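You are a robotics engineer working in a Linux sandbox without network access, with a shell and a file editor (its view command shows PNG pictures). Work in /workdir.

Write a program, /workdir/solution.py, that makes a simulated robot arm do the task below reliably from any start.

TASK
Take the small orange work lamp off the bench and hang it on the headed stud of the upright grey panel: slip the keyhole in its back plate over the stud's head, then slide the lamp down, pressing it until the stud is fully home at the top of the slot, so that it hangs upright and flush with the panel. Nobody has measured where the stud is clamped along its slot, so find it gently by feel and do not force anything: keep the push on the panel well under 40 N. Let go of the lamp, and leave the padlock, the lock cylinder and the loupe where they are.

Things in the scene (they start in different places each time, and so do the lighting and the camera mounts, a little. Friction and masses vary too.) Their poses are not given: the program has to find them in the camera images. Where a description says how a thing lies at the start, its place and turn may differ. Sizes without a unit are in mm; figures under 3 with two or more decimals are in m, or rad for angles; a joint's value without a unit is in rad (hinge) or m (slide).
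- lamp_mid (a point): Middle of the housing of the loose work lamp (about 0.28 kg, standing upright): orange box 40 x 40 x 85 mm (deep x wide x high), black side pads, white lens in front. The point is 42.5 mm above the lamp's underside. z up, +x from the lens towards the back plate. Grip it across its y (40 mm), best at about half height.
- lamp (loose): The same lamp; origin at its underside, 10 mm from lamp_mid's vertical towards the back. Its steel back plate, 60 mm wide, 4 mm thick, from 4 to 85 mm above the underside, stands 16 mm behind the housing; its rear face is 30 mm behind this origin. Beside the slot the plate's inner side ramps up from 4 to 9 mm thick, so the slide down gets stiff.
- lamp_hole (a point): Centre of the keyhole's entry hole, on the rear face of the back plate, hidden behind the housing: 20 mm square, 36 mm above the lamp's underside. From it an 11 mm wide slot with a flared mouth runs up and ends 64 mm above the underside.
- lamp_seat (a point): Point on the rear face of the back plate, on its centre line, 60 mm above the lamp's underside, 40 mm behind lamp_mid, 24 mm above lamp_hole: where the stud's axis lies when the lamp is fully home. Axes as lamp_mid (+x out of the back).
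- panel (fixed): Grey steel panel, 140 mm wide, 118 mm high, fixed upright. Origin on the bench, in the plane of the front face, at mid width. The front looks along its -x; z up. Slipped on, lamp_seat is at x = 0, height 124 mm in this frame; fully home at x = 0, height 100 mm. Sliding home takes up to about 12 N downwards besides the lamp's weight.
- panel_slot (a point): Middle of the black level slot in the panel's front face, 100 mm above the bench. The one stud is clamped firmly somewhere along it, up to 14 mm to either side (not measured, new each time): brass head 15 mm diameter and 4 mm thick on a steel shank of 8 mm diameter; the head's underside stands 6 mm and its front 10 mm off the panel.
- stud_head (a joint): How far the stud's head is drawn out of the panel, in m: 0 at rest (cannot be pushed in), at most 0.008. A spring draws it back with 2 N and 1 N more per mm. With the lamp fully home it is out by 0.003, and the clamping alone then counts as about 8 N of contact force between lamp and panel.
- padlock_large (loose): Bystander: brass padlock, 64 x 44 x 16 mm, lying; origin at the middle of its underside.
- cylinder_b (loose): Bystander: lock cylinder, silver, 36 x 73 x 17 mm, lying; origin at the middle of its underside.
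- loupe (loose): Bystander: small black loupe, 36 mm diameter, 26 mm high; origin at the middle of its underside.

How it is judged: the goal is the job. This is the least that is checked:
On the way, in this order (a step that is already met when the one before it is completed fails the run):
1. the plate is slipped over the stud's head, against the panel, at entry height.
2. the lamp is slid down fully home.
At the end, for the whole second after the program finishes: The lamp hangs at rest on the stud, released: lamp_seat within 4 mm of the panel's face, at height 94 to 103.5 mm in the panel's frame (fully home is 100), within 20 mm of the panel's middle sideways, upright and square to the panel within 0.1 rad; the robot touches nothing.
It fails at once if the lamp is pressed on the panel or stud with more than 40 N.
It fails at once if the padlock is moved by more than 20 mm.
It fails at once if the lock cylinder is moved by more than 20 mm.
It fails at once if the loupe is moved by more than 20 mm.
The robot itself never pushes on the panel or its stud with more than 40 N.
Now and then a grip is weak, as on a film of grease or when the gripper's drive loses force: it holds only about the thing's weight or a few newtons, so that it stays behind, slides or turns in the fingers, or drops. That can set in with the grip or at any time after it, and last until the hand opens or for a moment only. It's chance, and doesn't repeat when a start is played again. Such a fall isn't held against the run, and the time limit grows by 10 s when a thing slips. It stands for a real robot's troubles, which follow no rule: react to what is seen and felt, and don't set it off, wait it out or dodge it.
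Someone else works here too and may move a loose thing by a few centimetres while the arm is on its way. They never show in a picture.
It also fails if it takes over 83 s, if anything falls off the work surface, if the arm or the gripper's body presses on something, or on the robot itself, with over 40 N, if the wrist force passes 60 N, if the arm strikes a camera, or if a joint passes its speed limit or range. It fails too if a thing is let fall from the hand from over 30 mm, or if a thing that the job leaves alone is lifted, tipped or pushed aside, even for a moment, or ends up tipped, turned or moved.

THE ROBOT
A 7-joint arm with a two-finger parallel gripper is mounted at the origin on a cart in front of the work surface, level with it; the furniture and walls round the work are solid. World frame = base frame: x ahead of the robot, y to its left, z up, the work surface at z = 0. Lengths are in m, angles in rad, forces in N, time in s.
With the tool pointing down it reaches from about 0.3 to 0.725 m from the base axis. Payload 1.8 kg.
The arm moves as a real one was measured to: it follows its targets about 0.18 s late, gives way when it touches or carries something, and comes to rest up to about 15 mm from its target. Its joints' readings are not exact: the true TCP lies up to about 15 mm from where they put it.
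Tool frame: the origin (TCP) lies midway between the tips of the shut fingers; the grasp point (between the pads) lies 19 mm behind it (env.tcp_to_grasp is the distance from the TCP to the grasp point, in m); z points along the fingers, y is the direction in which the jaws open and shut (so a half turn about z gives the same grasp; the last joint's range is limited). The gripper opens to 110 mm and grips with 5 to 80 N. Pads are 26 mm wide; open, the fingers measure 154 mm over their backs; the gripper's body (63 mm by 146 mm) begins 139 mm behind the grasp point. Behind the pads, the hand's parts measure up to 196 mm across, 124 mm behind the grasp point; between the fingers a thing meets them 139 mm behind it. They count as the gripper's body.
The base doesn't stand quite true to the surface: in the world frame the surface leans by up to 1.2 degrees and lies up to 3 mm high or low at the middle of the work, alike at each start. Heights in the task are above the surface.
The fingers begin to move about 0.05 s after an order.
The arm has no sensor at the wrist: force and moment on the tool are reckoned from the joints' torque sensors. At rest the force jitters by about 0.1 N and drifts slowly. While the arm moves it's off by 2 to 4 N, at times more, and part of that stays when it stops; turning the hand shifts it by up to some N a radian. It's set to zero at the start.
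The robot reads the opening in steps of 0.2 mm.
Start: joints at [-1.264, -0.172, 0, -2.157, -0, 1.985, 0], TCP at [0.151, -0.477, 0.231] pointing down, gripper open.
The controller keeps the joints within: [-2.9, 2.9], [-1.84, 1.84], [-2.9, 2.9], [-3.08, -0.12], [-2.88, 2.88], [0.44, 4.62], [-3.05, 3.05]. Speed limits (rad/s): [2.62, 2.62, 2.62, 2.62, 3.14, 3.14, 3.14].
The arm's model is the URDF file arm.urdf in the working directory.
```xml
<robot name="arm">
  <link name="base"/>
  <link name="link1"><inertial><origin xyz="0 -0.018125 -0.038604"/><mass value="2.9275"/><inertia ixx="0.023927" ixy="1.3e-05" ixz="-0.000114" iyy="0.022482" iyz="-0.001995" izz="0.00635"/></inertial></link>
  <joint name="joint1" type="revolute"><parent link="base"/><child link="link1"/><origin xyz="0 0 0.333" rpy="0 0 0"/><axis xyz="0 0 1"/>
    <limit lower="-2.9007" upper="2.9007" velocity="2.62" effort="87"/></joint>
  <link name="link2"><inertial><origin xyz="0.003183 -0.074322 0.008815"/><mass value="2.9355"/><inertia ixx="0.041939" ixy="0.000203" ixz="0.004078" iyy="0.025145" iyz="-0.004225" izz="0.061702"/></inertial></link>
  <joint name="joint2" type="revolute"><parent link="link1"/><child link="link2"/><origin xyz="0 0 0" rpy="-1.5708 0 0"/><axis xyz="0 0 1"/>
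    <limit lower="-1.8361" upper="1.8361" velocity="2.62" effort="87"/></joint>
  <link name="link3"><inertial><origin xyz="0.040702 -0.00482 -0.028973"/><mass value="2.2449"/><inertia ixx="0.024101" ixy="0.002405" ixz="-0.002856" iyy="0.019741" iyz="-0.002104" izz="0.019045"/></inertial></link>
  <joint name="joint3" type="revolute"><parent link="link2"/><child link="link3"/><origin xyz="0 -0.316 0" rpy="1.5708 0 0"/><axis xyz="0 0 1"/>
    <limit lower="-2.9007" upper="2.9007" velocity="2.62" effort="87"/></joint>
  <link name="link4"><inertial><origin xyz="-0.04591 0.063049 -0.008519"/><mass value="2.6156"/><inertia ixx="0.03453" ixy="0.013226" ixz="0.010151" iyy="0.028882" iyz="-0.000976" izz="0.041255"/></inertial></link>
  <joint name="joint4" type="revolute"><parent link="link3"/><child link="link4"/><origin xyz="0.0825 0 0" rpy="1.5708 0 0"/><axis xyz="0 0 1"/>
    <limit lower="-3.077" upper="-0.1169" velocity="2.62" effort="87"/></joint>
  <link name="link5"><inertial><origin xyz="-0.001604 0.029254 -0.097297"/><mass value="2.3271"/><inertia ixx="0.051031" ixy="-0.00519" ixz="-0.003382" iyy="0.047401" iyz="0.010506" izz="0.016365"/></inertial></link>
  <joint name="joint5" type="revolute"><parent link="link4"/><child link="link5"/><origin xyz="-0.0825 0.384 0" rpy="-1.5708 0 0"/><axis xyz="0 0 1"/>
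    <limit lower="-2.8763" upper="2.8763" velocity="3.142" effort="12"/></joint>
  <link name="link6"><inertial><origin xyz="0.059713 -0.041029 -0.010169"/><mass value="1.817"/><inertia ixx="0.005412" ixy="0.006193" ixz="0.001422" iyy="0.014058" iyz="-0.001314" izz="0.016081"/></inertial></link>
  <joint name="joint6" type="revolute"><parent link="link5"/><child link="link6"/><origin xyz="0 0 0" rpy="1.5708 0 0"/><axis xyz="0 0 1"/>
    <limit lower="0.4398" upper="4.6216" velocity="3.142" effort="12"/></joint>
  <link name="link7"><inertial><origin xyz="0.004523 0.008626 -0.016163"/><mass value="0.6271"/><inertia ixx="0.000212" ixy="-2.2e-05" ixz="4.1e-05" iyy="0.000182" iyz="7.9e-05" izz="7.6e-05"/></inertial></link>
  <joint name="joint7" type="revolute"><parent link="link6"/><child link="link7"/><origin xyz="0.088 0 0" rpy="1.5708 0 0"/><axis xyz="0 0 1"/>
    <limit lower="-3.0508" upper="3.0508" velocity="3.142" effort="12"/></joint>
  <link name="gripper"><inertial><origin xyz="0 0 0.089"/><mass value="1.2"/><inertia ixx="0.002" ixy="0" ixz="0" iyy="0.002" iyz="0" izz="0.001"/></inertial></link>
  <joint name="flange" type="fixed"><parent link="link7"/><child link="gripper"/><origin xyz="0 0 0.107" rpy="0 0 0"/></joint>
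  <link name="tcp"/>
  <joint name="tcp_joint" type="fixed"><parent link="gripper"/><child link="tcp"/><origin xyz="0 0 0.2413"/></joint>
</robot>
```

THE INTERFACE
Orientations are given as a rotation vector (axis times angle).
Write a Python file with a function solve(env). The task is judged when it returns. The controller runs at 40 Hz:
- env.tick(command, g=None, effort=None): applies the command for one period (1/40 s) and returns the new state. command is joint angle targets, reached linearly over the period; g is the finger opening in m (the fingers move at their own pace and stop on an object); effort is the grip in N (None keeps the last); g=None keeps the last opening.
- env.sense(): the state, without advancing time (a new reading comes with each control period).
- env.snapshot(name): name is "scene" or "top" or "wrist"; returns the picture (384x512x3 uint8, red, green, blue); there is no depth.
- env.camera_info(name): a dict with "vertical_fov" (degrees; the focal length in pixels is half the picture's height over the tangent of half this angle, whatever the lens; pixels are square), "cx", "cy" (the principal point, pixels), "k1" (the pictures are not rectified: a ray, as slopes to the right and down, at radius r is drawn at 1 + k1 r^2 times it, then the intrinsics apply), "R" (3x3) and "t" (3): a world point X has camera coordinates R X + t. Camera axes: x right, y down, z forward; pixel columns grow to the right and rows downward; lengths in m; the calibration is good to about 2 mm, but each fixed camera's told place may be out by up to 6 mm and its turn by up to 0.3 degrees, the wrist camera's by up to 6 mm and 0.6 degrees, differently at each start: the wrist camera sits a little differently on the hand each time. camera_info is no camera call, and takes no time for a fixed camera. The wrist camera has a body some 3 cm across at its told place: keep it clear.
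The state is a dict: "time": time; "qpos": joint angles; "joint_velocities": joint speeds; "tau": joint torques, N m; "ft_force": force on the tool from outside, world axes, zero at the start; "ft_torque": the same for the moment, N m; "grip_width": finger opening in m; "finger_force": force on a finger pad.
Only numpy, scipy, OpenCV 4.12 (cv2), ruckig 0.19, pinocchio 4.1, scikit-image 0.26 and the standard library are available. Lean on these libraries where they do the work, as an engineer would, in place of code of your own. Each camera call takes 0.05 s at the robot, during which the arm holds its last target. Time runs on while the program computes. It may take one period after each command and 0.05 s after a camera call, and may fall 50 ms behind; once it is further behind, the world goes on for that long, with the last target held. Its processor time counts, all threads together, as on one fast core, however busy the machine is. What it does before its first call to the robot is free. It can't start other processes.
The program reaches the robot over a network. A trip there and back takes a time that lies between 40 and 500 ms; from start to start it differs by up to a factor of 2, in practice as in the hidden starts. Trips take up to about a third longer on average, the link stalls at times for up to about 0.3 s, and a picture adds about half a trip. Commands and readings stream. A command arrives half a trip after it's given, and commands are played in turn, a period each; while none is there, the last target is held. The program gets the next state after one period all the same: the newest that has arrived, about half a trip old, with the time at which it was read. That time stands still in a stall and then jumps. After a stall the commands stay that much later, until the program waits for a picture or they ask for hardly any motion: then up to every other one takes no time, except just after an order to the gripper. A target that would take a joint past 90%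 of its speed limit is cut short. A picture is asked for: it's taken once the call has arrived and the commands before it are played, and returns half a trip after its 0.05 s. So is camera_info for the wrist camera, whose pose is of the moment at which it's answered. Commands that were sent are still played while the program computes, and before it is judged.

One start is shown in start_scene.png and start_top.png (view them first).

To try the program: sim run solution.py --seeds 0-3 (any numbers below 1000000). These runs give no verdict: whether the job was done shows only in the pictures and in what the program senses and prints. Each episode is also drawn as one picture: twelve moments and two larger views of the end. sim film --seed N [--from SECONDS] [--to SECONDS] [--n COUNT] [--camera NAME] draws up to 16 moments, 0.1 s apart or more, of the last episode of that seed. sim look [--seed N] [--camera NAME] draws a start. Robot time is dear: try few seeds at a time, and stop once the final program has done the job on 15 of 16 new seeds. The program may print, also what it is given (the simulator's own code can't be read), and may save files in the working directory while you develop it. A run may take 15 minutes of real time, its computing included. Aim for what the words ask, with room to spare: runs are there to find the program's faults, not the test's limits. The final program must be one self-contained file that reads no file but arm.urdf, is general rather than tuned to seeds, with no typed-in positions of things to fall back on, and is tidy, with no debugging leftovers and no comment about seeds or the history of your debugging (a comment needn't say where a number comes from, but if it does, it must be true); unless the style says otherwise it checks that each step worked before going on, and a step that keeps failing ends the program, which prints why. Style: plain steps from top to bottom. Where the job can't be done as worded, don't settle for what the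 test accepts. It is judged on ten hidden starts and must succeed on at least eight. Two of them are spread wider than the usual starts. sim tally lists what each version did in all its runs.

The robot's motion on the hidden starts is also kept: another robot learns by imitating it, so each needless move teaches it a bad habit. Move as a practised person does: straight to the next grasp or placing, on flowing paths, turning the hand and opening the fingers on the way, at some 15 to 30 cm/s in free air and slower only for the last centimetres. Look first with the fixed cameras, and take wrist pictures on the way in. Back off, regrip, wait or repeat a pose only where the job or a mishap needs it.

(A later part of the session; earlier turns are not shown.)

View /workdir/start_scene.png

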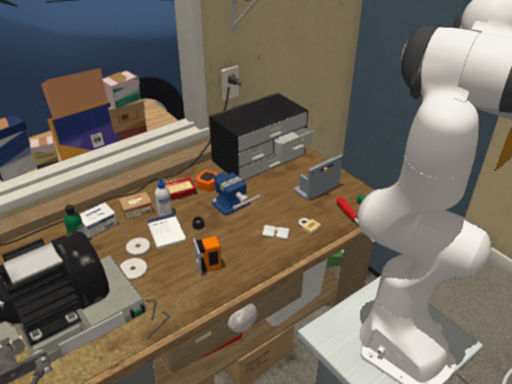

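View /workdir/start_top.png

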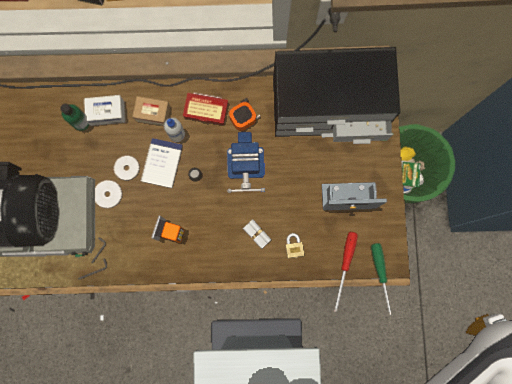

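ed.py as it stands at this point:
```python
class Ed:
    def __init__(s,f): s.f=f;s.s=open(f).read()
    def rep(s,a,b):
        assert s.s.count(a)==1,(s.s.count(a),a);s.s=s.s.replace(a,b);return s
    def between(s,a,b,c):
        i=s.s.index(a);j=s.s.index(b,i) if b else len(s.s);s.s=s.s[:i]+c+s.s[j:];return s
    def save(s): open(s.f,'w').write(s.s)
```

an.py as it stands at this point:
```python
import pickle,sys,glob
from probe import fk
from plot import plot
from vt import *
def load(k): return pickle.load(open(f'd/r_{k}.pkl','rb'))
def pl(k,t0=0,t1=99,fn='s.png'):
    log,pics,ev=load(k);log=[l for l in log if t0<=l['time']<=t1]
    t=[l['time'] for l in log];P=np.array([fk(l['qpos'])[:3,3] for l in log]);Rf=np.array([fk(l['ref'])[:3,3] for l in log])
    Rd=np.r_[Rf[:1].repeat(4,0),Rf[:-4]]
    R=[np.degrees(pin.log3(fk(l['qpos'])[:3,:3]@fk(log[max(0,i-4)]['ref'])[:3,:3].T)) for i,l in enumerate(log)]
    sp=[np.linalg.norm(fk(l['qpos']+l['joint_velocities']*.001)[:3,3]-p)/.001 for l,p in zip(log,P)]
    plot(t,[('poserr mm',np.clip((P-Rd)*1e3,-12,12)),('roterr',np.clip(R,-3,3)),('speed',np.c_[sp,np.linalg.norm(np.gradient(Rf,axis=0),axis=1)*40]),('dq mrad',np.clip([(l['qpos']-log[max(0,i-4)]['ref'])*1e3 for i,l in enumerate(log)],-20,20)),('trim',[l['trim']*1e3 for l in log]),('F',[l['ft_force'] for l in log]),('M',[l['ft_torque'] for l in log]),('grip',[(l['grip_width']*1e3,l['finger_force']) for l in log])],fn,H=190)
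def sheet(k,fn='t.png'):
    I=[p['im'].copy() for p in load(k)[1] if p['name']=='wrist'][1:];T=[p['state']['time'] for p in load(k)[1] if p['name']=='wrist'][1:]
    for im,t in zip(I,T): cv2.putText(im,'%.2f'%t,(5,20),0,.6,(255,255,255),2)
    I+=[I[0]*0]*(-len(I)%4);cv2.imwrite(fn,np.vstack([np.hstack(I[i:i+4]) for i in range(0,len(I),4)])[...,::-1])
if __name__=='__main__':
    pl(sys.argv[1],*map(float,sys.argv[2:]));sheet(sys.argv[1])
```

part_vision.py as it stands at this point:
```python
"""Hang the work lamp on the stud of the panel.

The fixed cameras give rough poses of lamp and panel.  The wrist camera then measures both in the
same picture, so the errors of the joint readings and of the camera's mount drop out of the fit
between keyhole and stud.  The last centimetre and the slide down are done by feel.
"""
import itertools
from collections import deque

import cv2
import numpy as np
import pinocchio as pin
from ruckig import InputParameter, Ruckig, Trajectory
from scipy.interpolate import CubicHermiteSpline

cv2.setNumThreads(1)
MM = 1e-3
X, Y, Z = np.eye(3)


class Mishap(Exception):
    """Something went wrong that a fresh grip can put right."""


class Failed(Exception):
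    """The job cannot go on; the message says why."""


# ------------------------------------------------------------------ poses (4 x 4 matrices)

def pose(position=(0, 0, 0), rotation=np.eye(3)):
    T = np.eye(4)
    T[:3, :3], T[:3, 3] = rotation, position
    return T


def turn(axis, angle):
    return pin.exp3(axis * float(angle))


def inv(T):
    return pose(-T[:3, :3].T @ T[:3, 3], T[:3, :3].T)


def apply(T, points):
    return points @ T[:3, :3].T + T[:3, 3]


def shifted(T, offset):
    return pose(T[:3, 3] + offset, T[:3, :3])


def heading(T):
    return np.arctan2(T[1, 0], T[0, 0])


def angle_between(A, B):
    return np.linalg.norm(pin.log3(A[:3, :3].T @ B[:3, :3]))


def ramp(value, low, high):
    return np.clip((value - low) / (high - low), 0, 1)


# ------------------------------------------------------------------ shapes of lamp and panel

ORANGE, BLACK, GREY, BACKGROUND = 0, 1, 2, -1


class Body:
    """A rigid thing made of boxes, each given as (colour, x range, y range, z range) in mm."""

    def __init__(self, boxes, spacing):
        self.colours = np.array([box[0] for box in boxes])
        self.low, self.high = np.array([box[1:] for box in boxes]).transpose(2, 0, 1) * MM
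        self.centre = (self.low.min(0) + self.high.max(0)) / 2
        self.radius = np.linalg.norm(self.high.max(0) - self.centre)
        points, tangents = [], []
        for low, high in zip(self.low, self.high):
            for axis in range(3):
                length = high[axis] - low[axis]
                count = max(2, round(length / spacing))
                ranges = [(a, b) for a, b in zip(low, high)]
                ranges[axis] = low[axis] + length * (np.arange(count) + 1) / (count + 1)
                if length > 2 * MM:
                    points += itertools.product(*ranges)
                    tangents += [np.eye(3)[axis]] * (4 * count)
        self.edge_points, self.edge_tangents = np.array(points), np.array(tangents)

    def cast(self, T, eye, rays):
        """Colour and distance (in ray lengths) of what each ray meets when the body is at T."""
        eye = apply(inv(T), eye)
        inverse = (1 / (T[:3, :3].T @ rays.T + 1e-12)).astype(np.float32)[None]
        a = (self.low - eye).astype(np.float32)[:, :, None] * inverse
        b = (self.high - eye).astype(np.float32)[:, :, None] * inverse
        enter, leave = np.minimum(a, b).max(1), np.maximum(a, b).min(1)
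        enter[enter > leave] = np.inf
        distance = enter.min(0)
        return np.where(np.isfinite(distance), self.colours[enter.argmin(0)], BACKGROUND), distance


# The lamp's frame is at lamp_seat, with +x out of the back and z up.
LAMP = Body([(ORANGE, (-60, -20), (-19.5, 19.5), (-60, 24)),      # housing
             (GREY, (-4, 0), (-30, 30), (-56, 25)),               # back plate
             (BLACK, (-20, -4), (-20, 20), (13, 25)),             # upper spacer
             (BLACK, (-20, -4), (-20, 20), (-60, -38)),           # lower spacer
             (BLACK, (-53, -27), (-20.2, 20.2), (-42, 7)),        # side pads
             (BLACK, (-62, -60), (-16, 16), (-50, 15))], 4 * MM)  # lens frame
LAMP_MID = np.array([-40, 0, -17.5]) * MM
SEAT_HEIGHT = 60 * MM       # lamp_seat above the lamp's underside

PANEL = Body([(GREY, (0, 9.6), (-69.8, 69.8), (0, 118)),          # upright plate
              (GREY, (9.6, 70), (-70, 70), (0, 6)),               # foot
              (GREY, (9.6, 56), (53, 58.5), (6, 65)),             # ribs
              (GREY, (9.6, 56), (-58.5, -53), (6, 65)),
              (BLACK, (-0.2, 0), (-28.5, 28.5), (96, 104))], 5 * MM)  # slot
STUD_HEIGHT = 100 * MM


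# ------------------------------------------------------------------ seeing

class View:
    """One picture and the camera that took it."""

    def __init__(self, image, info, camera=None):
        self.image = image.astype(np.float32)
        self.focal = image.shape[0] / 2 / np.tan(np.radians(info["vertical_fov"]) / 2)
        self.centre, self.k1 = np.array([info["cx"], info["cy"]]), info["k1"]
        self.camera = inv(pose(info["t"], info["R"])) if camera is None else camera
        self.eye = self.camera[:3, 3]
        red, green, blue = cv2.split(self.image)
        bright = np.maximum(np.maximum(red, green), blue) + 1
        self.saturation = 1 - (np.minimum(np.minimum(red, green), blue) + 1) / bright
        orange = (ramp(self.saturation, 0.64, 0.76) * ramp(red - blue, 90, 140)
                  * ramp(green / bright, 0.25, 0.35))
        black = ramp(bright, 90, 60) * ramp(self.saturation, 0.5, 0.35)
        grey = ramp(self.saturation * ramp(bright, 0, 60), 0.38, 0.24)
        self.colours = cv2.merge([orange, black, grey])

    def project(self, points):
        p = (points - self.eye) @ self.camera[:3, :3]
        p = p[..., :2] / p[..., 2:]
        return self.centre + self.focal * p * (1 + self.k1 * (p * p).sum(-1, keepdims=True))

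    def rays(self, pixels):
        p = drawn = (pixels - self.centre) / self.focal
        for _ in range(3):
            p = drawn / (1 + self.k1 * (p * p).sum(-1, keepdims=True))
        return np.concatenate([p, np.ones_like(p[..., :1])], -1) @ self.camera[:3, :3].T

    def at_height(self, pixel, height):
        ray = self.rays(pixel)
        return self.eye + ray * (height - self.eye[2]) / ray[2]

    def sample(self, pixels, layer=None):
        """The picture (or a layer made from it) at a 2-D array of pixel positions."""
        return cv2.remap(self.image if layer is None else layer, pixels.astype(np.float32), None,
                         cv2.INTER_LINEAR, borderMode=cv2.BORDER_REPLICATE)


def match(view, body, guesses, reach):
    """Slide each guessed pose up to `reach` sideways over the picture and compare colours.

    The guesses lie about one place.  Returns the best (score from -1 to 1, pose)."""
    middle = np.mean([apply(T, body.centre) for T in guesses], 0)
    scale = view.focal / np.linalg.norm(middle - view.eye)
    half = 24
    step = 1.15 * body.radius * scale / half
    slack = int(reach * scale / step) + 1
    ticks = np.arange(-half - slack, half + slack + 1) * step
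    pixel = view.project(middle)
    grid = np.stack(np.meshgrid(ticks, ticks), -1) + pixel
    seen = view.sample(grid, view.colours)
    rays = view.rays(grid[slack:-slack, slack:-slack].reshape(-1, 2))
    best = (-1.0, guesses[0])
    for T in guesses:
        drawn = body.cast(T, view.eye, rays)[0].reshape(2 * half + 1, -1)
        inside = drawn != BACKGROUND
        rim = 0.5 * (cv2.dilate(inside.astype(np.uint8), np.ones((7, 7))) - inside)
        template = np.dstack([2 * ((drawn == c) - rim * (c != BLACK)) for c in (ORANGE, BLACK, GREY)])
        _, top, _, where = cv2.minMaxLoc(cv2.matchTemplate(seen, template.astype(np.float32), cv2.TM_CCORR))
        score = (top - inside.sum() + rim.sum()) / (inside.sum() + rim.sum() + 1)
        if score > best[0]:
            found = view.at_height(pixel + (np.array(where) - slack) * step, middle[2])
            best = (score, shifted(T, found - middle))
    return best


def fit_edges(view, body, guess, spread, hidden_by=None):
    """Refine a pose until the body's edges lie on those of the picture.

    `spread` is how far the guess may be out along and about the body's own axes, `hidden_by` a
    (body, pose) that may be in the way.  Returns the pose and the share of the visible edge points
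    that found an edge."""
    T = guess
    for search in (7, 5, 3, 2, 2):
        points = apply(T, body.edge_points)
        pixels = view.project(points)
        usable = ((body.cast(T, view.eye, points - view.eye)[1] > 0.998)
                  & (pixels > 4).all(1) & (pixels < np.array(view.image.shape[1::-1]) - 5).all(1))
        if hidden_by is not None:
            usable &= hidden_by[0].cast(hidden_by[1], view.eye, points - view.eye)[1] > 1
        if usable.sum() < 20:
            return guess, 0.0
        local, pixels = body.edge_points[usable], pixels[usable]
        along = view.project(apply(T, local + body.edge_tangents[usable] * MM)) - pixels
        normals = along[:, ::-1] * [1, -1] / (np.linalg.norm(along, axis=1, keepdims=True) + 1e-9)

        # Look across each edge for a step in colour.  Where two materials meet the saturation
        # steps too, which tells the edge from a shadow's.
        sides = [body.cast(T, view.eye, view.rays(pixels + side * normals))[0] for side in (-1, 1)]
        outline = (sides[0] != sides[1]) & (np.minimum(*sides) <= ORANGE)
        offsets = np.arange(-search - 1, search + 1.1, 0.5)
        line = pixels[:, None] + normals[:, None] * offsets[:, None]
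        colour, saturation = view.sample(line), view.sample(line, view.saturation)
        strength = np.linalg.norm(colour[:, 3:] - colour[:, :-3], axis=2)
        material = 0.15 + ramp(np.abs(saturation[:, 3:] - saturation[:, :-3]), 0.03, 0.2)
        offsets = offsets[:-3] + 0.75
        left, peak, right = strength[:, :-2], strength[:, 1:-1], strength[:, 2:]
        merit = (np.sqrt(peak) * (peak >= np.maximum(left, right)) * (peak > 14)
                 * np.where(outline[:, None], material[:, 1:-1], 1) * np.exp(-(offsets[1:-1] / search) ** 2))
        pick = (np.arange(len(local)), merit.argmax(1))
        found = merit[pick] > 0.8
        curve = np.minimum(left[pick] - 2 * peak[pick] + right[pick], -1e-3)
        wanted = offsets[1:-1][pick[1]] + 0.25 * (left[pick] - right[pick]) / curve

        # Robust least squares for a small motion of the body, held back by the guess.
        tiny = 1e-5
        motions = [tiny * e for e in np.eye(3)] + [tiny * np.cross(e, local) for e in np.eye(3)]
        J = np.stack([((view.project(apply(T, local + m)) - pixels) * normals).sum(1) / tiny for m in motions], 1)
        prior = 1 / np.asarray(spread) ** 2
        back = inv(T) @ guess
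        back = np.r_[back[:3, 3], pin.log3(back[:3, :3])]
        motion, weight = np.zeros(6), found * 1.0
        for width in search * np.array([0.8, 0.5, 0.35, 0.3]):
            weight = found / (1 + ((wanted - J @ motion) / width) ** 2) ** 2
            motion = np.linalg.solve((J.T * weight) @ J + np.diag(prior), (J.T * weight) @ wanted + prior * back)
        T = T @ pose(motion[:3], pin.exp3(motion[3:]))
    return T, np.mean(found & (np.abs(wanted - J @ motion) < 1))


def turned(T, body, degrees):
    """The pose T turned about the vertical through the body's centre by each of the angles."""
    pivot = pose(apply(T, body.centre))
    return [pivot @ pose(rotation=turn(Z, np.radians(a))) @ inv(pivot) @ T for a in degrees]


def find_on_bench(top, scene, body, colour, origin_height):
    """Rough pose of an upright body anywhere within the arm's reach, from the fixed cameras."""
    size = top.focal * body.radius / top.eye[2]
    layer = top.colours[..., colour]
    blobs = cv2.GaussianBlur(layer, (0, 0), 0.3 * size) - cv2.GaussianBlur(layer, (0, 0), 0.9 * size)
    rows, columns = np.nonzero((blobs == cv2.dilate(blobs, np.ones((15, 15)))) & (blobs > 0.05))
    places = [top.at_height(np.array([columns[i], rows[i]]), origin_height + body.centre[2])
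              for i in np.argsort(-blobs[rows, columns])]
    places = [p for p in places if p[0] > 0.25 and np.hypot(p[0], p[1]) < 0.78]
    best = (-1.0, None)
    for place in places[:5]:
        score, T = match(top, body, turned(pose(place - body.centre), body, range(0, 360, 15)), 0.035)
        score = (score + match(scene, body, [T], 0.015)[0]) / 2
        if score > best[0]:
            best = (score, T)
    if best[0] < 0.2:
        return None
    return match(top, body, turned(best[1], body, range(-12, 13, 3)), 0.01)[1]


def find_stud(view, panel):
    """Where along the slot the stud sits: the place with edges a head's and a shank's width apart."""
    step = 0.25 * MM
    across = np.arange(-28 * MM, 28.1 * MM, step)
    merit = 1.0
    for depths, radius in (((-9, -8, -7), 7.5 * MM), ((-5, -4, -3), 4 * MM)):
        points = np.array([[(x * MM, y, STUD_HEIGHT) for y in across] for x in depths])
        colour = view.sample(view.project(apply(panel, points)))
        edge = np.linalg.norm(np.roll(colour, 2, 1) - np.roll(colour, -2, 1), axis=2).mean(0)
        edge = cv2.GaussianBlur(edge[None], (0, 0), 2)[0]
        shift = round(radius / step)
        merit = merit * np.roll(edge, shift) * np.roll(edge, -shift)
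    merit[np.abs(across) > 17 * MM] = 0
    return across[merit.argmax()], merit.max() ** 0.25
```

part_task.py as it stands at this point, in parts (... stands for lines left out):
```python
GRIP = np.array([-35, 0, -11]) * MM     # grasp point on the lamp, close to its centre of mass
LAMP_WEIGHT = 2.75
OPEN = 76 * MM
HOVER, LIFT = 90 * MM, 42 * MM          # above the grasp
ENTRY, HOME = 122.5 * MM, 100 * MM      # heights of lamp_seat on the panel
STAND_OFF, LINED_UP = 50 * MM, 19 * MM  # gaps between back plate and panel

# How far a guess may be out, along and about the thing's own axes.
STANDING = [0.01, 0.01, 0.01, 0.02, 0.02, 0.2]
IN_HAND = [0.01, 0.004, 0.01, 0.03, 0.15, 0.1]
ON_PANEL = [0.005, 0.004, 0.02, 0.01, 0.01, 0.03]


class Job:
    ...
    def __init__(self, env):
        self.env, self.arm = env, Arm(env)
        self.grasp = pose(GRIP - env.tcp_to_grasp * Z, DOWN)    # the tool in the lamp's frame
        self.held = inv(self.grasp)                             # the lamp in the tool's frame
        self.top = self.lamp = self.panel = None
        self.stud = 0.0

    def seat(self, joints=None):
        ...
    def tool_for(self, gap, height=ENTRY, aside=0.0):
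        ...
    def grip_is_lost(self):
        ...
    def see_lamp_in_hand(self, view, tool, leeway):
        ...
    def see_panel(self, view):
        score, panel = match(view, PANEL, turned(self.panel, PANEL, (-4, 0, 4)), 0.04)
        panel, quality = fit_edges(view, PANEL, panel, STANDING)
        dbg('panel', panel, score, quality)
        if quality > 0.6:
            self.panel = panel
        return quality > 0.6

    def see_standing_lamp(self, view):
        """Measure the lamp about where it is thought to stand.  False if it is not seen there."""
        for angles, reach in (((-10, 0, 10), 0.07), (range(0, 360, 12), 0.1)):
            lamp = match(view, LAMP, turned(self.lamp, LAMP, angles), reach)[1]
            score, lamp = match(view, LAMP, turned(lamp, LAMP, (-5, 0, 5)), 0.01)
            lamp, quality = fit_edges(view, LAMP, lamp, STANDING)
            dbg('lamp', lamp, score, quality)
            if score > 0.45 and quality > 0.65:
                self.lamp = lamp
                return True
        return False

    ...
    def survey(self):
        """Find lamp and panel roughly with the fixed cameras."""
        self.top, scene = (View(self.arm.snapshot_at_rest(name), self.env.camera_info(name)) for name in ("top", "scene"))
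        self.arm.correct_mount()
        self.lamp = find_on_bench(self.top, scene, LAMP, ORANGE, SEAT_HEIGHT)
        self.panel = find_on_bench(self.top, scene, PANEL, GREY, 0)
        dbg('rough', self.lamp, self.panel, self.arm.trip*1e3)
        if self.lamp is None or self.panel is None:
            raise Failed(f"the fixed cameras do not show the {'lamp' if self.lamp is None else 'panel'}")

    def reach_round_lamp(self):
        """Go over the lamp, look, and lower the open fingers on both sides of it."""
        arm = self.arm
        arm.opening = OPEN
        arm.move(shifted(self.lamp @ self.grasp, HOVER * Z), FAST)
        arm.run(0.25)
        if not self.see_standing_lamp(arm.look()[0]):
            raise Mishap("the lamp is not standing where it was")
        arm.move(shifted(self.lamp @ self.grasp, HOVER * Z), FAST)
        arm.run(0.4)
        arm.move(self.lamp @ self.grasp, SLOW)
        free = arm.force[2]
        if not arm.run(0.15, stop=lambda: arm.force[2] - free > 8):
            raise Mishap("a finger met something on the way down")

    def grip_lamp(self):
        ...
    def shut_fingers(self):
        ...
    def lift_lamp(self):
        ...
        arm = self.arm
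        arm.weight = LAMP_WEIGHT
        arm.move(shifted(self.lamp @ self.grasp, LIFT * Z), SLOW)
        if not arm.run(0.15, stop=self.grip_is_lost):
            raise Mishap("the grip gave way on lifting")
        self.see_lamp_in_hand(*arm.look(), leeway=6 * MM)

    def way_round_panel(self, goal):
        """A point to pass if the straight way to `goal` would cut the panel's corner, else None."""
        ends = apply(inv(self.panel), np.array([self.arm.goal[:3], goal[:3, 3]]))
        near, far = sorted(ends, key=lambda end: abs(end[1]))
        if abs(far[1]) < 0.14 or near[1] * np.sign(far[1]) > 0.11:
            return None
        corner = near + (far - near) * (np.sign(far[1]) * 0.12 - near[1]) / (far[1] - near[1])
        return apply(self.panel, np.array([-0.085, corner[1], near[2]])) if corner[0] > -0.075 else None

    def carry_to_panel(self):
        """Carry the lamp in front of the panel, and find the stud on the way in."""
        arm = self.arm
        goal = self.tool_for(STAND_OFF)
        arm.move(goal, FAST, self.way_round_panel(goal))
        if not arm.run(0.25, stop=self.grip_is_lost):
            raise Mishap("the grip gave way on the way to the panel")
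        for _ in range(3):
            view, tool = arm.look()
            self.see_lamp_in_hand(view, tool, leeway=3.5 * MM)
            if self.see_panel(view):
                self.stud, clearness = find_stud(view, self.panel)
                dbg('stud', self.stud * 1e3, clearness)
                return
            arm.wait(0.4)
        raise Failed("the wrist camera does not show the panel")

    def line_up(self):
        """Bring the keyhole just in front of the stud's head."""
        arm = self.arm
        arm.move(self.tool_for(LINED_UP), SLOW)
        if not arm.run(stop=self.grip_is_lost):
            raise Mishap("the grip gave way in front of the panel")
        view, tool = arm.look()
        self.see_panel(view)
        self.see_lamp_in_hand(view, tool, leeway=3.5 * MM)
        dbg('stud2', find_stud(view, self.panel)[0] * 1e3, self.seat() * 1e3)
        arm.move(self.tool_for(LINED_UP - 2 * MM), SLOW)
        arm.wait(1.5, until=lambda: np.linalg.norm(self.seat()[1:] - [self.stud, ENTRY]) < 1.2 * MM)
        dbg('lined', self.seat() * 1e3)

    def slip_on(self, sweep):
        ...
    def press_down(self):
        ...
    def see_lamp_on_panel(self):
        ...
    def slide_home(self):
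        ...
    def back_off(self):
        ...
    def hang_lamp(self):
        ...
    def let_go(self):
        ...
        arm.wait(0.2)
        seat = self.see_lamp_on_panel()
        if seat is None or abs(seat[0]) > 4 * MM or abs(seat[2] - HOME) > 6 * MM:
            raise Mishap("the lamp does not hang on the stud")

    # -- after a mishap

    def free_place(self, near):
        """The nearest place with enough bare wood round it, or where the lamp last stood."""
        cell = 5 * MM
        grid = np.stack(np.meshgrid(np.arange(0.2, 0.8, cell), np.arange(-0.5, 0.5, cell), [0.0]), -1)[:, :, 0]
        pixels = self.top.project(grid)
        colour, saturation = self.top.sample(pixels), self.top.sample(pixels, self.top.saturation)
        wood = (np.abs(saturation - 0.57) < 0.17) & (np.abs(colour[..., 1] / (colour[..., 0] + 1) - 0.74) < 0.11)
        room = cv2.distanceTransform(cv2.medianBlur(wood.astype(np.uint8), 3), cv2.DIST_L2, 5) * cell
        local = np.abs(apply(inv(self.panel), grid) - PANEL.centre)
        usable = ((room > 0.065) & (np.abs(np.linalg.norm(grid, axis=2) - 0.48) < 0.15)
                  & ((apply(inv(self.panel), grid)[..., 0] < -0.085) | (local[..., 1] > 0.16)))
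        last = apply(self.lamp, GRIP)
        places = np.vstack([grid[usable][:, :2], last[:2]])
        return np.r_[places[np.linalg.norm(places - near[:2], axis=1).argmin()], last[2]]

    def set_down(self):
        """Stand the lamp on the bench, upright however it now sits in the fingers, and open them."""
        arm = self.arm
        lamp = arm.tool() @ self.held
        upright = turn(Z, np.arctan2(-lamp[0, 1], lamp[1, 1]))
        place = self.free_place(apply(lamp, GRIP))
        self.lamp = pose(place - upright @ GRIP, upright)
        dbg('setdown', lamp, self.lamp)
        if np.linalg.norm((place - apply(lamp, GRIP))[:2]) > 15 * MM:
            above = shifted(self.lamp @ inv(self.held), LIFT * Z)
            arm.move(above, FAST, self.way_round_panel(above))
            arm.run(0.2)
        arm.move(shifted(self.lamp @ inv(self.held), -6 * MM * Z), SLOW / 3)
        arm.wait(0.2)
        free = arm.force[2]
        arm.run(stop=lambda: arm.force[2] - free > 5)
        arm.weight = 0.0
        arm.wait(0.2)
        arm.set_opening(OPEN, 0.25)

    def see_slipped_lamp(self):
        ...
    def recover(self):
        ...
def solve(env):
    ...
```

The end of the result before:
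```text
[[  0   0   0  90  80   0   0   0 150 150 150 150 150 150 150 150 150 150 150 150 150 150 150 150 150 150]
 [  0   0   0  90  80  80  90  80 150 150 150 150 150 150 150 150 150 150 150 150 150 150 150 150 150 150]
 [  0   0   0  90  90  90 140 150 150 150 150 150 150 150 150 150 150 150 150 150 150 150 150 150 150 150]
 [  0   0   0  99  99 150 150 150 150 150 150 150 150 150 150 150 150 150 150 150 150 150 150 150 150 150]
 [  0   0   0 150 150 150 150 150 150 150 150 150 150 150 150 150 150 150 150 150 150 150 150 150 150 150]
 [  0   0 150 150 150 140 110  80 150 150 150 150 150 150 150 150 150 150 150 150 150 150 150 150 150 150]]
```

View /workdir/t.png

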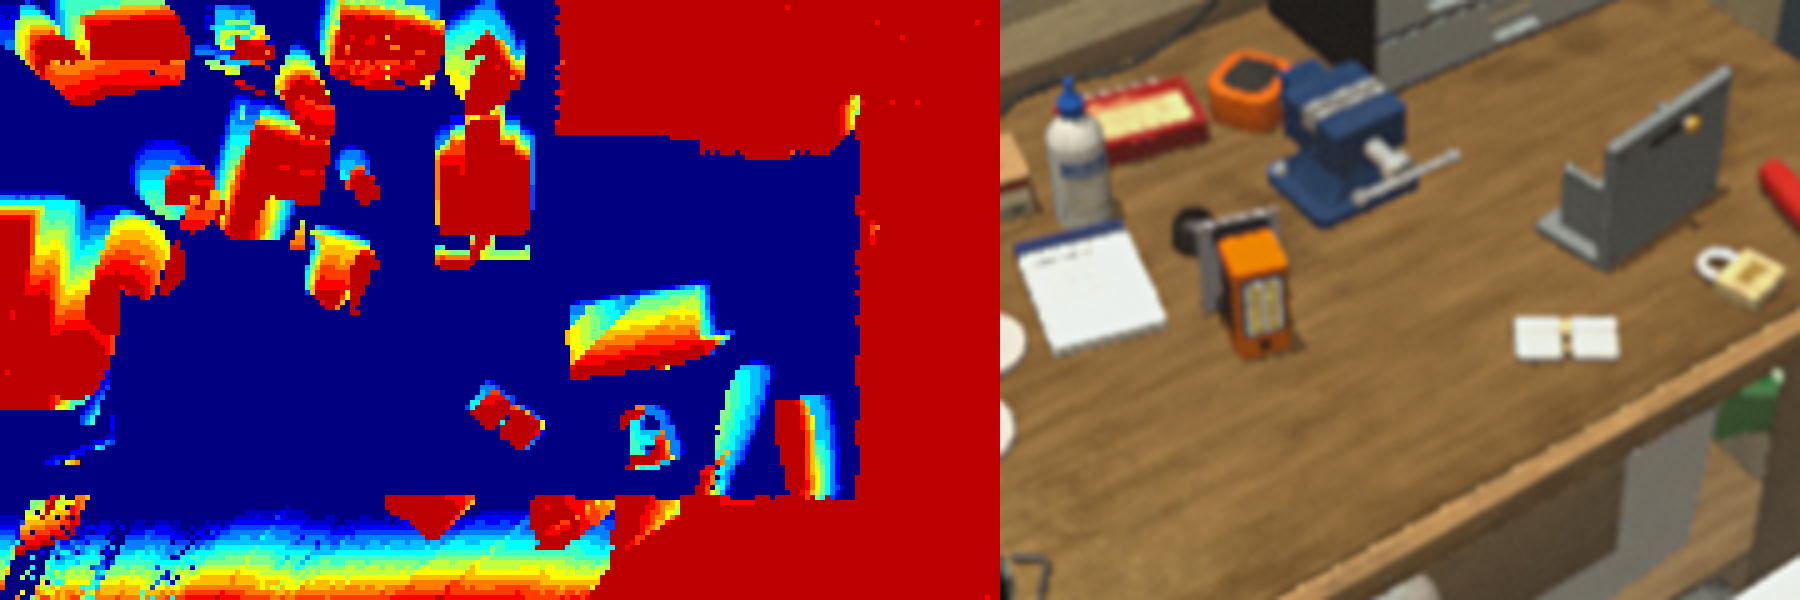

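```bash
cd /workdir; export OMP_NUM_THREADS=1 OPENBLAS_NUM_THREADS=1; python3 - <<'E'
from ed import Ed
e=Ed('part_vision.py')
e.rep('''             (BLACK, (-62, -60), (-16, 16), (-50, 15))], 4 * MM)  # lens frame''','''             (BLACK, (-62, -60), (-16, 16), (-34, 18)),           # lens frame
             (GREY, (-62.3, -62), (-13, 13), (-31, 15))], 4 * MM)  # lens''')
e.between("    best = (-1.0, None)\n    for place","def find_stud",'''    best = (0.55, None)
    for place in places[:10]:
        for angles in (range(0, 180, 12), range(180, 360, 12)):
            score, T = match(top, body, turned(pose(place - body.centre), body, angles), 0.035)
            if score > 0:
                T, quality = fit_edges(top, body, T, UPRIGHT)
                scene_score, in_scene = match(scene, body, [T], 0.015)
                merit = (score + scene_score + 2 * quality + 2 * fit_edges(scene, body, in_scene, UPRIGHT)[1]) / 6
                dbg2(merit)
                best = max(best, (merit, T), key=lambda fit: fit[0])
        if best[0] > 0.7:
            break
    return best[1]


''')
e.rep('''# ------------------------------------------------------------------ seeing
''','''# ------------------------------------------------------------------ seeing

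# How far a guessed pose may be out, along and about the thing's own axes.
UPRIGHT = [0.005, 0.005, 0.001, 0.002, 0.002, 0.1]
STANDING = [0.01, 0.01, 0.01, 0.02, 0.02, 0.2]
IN_HAND = [0.01, 0.004, 0.01, 0.03, 0.15, 0.1]
ON_PANEL = [0.005, 0.004, 0.02, 0.01, 0.01, 0.03]

''')
e.between("def find_stud",None,'''SLOT = np.arange(-28, 28.1, 0.25) * MM      # places along the slot


def stud_evidence(view, panel):
    """For each place along the slot, how well edges a head's and a shank's width apart fit there."""
    evidence = np.where(np.abs(SLOT) < 16 * MM, 0.0, -np.inf)
    for depths, radius in (((-9, -8, -7), 7.5 * MM), ((-5, -4, -3), 4 * MM)):
        points = np.array([[(x * MM, y, STUD_HEIGHT) for y in SLOT] for x in depths])
        colour = view.sample(view.project(apply(panel, points)))
        edge = np.linalg.norm(np.roll(colour, 2, 1) - np.roll(colour, -2, 1), axis=2).mean(0)
        edge = np.log(5 + cv2.GaussianBlur(edge[None], (0, 0), 2)[0])
        shift = round(radius / (SLOT[1] - SLOT[0]))
        evidence += np.roll(edge, shift) + np.roll(edge, -shift)
    return evidence


class BenchMap:
    """Where the bench is bare, and where something may reach up to the carried lamp."""

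    CELL, CORNER = 5 * MM, np.array([0.1, -0.6])

    def __init__(self, top, lamp, panel):
        self.cells = self.CORNER + self.CELL * np.stack(np.meshgrid(range(160), range(240)), -1)
        points = np.dstack([self.cells, np.full(self.cells.shape[:2], 0.03)])
        pixels = top.project(points)
        colour, saturation = top.sample(pixels), top.sample(pixels, top.saturation)
        bare = (np.abs(saturation - 0.57) < 0.19) & (np.abs(colour[..., 1] / (colour[..., 0] + 1) - 0.73) < 0.12)
        bare |= np.linalg.norm(points - apply(lamp, LAMP.centre), axis=2) < 0.055
        beyond_panel = (np.abs(apply(inv(panel), points) - PANEL.centre)[..., :2] - [0.035, 0.07]).max(2)
        # Things that are larger than the low bystanders may be tall; the largest patch is the floor.
        _, patches, stats, _ = cv2.connectedComponentsWithStats((~bare & (beyond_panel > 0.02)).astype(np.uint8))
        areas = np.r_[0, stats[1:, cv2.CC_STAT_AREA]] * self.CELL ** 2
        tall = ((areas > 0.007) & (areas < areas.max()))[patches] | (beyond_panel < 0)
        self.room = self.distance_to(cv2.medianBlur((~bare).astype(np.uint8), 3) > 0)
        self.clearance = self.distance_to(tall)

    def distance_to(self, mask):
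        return cv2.distanceTransform((~mask).astype(np.uint8), cv2.DIST_L2, 5) * self.CELL

    def way_round(self, start, end):
        """A point to pass if the straight way would take the lamp too near something tall."""
        vias = self.cells[::4, ::4].reshape(-1, 2)
        vias = np.vstack([(start[:2] + end[:2]) / 2, vias[np.abs(np.linalg.norm(vias, axis=1) - 0.5) < 0.2]])
        costs = np.r_[-3 * MM, np.zeros(len(vias) - 1)]
        for tip in (start[:2], end[:2]):
            path = tip + np.linspace(0, 1, 24)[:, None, None] * (vias - tip)
            columns, rows = np.clip(((path - self.CORNER) / self.CELL).round().astype(int), 0, [159, 239]).T
            squeeze = ramp(self.clearance[rows, columns], 0.075, 0.0).mean(1)
            costs += np.linalg.norm(vias - tip, axis=1) * (1 + 8 * squeeze)
        via = vias[costs.argmin()]
        return np.r_[via, max(start[2], end[2])] if costs.argmin() else None

    def free_places(self):
        """Places within easy reach where the lamp can be stood and gripped."""
        reach = np.linalg.norm(self.cells, axis=2)
        return self.cells[(self.room > 0.065) & (self.clearance > 0.085) & (reach > 0.35) & (reach < 0.62)]
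''')
e.save()
e=Ed('part_task.py')
e.between("# How far a guess may be out","class Job","\n")
e.rep("self.top = self.lamp = self.panel = None\n        self.stud = 0.0","self.bench = self.lamp = self.panel = None\n        self.stud, self.evidence = 0.0, np.zeros(len(SLOT))    # the stud's place along the slot")
e.between("        self.top, scene =","    def reach_round_lamp",'''        top, scene = (View(self.arm.snapshot_at_rest(name), self.env.camera_info(name)) for name in ("top", "scene"))
        self.arm.correct_mount()
        self.lamp = find_on_bench(top, scene, LAMP, ORANGE, SEAT_HEIGHT)
        self.panel = find_on_bench(top, scene, PANEL, GREY, 0)
        dbg('rough', self.lamp, self.panel, self.arm.trip*1e3)
        if self.lamp is None or self.panel is None:
            raise Failed(f"the fixed cameras do not show the {'lamp' if self.lamp is None else 'panel'}")
        self.bench = BenchMap(top, self.lamp, self.panel)

''')
e.between("    def way_round_panel","    def carry_to_panel","")
e.rep("arm.move(goal, FAST, self.way_round_panel(goal))","arm.move(goal, FAST, self.bench.way_round(arm.goal[:3], goal[:3, 3]))")
e.rep("self.way_round_panel(above)","self.bench.way_round(arm.goal[:3], above[:3, 3])")
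e.between("            if self.see_panel(view):\n                self.stud","            arm.wait(0.4)","            if self.see_stud(view):\n                return\n")
e.rep("    def see_standing_lamp",'''    def see_stud(self, view):
        if not self.see_panel(view):
            return False
        self.evidence = self.evidence + stud_evidence(view, self.panel)
        self.stud = SLOT[self.evidence.argmax()]
        dbg('stud', self.stud * 1e3, self.evidence.max() - self.evidence[np.abs(SLOT - self.stud) > 2.5 * MM].max())
        return True

    def see_standing_lamp''')
e.rep("        self.see_panel(view)\n        self.see_lamp_in_hand","        self.see_stud(view)\n        self.see_lamp_in_hand")
e.rep("        dbg('stud2', find_stud(view, self.panel)[0] * 1e3, self.seat() * 1e3)\n","")
e.between("    def free_place(","    def set_down","")
e.rep('''        place = self.free_place(apply(lamp, GRIP))
''','''        last = apply(self.lamp, GRIP)
        places = np.vstack([self.bench.free_places(), last[:2]])
        place = np.r_[places[np.linalg.norm(places - apply(lamp, GRIP)[:2], axis=1).argmin()], last[2]]
''')
e.save()
E
cat > ft.py <<'E'
from an import *
import part_vision as pv
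S=[(f[2:-4],)+tuple(pickle.load(open(f,'rb'))[n] for n in('top','scene')) for f in sorted(glob.glob('d/g_*'))]
S+=[(f[2:-4],)+tuple((p['im'],p['info']) for p in pickle.load(open(f,'rb'))[1][:2]) for f in sorted(glob.glob('d/r_*'))]
out=[];rec=[];pv.dbg2=rec.append
for k,a,b in S:
    t=time.process_time();top,scene=View(*a),View(*b);o=[];it=[]
    for body,c,h in((LAMP,ORANGE,SEAT_HEIGHT),(PANEL,GREY,0)):
        rec.clear();T=find_on_bench(top,scene,body,c,h);it.append(T)
        o+=[show(T)[[0,1,5]].round() if T is not None else None,(np.array(rec)*100).round().astype(int)]
    B=BenchMap(top,*it);st=apply(it[0],np.array([-.035,0,.02]));en=apply(it[1],np.array([-.085,0,.1]));t1=time.process_time();via=B.way_round(st,en);t2=time.process_time()
    print(k,*o,None if via is None else via*1e3,round(t1-t,2),round(t2-t1,3))
    im=np.full(B.room.shape+(3,),255,np.uint8);im[B.room==0]=128;im[B.clearance==0]=(0,0,200)
    c=lambda p:((np.array(p)[...,:2]-B.CORNER)/B.CELL).round().astype(np.int32)
    f=c(B.free_places());im[f[:,1],f[:,0]]=(150,255,150)
    cv2.polylines(im,[c([st]+([] if via is None else [via])+[en])],False,(255,0,0),1)
    out.append(im.transpose(1,0,2)[::-1,::-1])
out+=[out[0]*0]*(-len(out)%7);cv2.imwrite('t.png',np.vstack([np.hstack(out[i:i+7]) for i in range(0,len(out),7)]))
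E
python3 ft.py
```

View /workdir/t.png

```text
g_221078372_1008 [ 460.  183. -145.] [34 88] [ 552. -149.  -12.] [38 39 86 89] None 0.23 0.002
g_221078727_1005 [ 442.  340. -174.] [71 76] [ 571. -202.  -14.] [43 37 76 84] [460.  320.   99.9] 0.23 0.002
g_221078787_1011 [ 428.  259. -151.] [36 78] [ 547. -278.    2.] [43 36 83 39] None 0.22 0.002
g_221078902_1006 [ 449.  186. -125.] [41 84] [ 503. -254.   13.] [40 42 81 47] [ 400.  -160.    99.9] 0.22 0.002
g_221082868_1038 [400. 287.  72.] [78 38] [ 525. -275.  -12.] [42 37 79 82] None 0.22 0.002
g_221083248_1041 [375. 300. 127.] [77 31] [ 415. -122.   -7.] [40 38 83 84] None 0.21 0.002
g_221083297_1044 [470. 164. 130.] [81 33] [ 477. -252.   -4.] [39 38 84 81] None 0.21 0.002
g_221083536_1047 [500. 261.  71.] [77 40] [ 529. -162.   -9.] [41 37 83 85] None 0.21 0.002
g_k02558 [415. 184. 179.] [73 76] [ 589. -314.    2.] [39 37 33 38 45 47 50 46 81 72] None 0.39 0.002
g_k10290 [ 490.  102. -142.] [36 84] [ 481. -190.   -4.] [90 88] [480. 120. 100.] 0.15 0.002
g_k23751 [326. 332. 160.] [76 74] [ 531. -287.   -8.] [42 38 80 80] None 0.21 0.002
g_k27294 [525. 223. -45.] [32 67 20 20] [ 561. -178.   -0.] [40 37 79 76] [480.   20.   99.9] 0.32 0.002
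g_k28317 [505. 160. -15.] [63 71] [ 574. -194.  -11.] [41 36 81 83] [460.   40.   99.9] 0.21 0.002
g_k32393 [515. 181. 153.] [78 73] [ 514. -229.    3.] [41 36 83 46] [480.  100.   99.9] 0.21 0.002
g_k36282 [513. 178.  84.] [78 35] [ 461. -319.   -0.] [40 38 82 78] [440.  40. 100.] 0.22 0.002
g_k42689 [393. 270.  83.] [79 36] [ 586. -221.   -5.] [39 37 30 42 82 81] None 0.27 0.002
g_k42953 [517. 258. -19.] [62 65 22 22] [ 477. -148.  -12.] [81 83] None 0.26 0.002
g_k43835 [562. 155. -16.] [61 65 20 22] [ 442. -153.    9.] [85 49] [360.  -60.   99.9] 0.25 0.002
g_k45633 [499. 298.  15.] [69 57 16 23] [ 486. -122.   -5.] [84 83] None 0.26 0.002
g_k47743 [385. 255.  -6.] [72 72] [ 493. -149.  -14.] [42 37 83 87] None 0.21 0.002
g_k48671 [ 424.  247. -122.] [38 84] [ 566. -202.   -8.] [38 34 81 82] None 0.22 0.002
g_k49051 [415. 281.  25.] [71 56] [ 425. -118.   11.] [39 38 85 51] [340.  -40.   99.9] 0.22 0.002
g_k64579 [479.  78. -45.] [29 74] [ 448. -306.    7.] [40 39 80 47] [ 360. -240.  100.] 0.22 0.002
g_k65075 [ 444.  279. -165.] [61 75] [ 457. -120.   -7.] [87 86] None 0.15 0.002
g_k84056 [ 449.   66. -145.] [36 83] [ 573. -296.    6.] [38 38 30 39 81 46] [460.   40.   99.9] 0.28 0.002
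g_k85282 [436. 136. 164.] [80 77] [ 487. -217.   13.] [40 36 83 48] [ 400.  -120.    99.9] 0.21 0.002
g_k88538 [466. 174. 127.] [77 24] [ 451. -295.   -1.] [41 42 83 77] [ 380.  -220.    99.8] 0.22 0.002
g_k92687 [373. 301. 104.] [75 33] [ 513. -177.   -9.] [41 34 86 88] None 0.23 0.002
g_k94169 [ 476.  161. -172.] [66 78] [ 494. -186.    4.] [87 43] [420.  -60.   99.9] 0.17 0.002
g_k94260 [521. 229. -14.] [63 65 45 20 24] [ 599. -301.    4.] [39 39 36 39 75 54] [460.  60. 100.] 0.42 0.002
g_k96474 [ 430.  197. -125.] [37 79] [ 561. -308.  -13.] [37 44 33 41 79 82] None 0.3 0.002
g_k97166 [ 410.  280. -170.] [74 79] [ 515. -237.    3.] [42 39 82 40] None 0.23 0.002
r_03745 [ 442.  340. -174.] [72 76] [ 570. -202.  -14.] [42 37 81 85] [460.  320.   99.9] 0.23 0.002
r_04675 [ 428.  259. -151.] [36 78] [ 547. -278.    2.] [40 35 83 79] None 0.23 0.002
r_05837 [402. 229. 162.] [80 77] [ 481. -165.  -14.] [41 40 85 89] None 0.22 0.002
r_22689 [430. 238.  18.] [70 56] [ 537. -163.    7.] [39 41 84 47] None 0.23 0.002
r_28420 [458. 178.  21.] [72 52] [ 474. -164.    9.] [37 35 83 47] [ 380.  -120.    99.9] 0.23 0.002
r_32268 [424. 199.  30.] [70 44 17 21] [ 500. -199.  -11.] [41 36 80 84] None 0.33 0.002
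r_32738 [400. 287.  72.] [78 38] [ 525. -275.  -12.] [42 36 78 81] None 0.22 0.002
r_38354 [ 461.  183. -145.] [34 88] [ 552. -149.  -12.] [41 35 86 89] None 0.23 0.002
r_46285 [ 363.  251. -166.] [74 79] [ 447. -233.   -7.] [40 38 81 77] None 0.21 0.002
r_61445 [ 449.  186. -125.] [41 84] [ 503. -254.   13.] [39 39 81 47] [ 400.  -160.    99.9] 0.22 0.002
r_70880 [500. 261.  70.] [77 40] [ 529. -162.   -9.] [41 38 85 85] None 0.23 0.002
r_81014 [470. 164. 130.] [81 33] [ 477. -252.   -4.] [39 37 83 80] None 0.22 0.002
r_91661 [388. 337.  87.] [77 37] [ 570. -224.   -9.] [39 36 79 81] None 0.23 0.002
r_98820 [375. 300. 127.] [78 29] [ 414. -123.   -6.] [39 38 83 83] None 0.23 0.002
```

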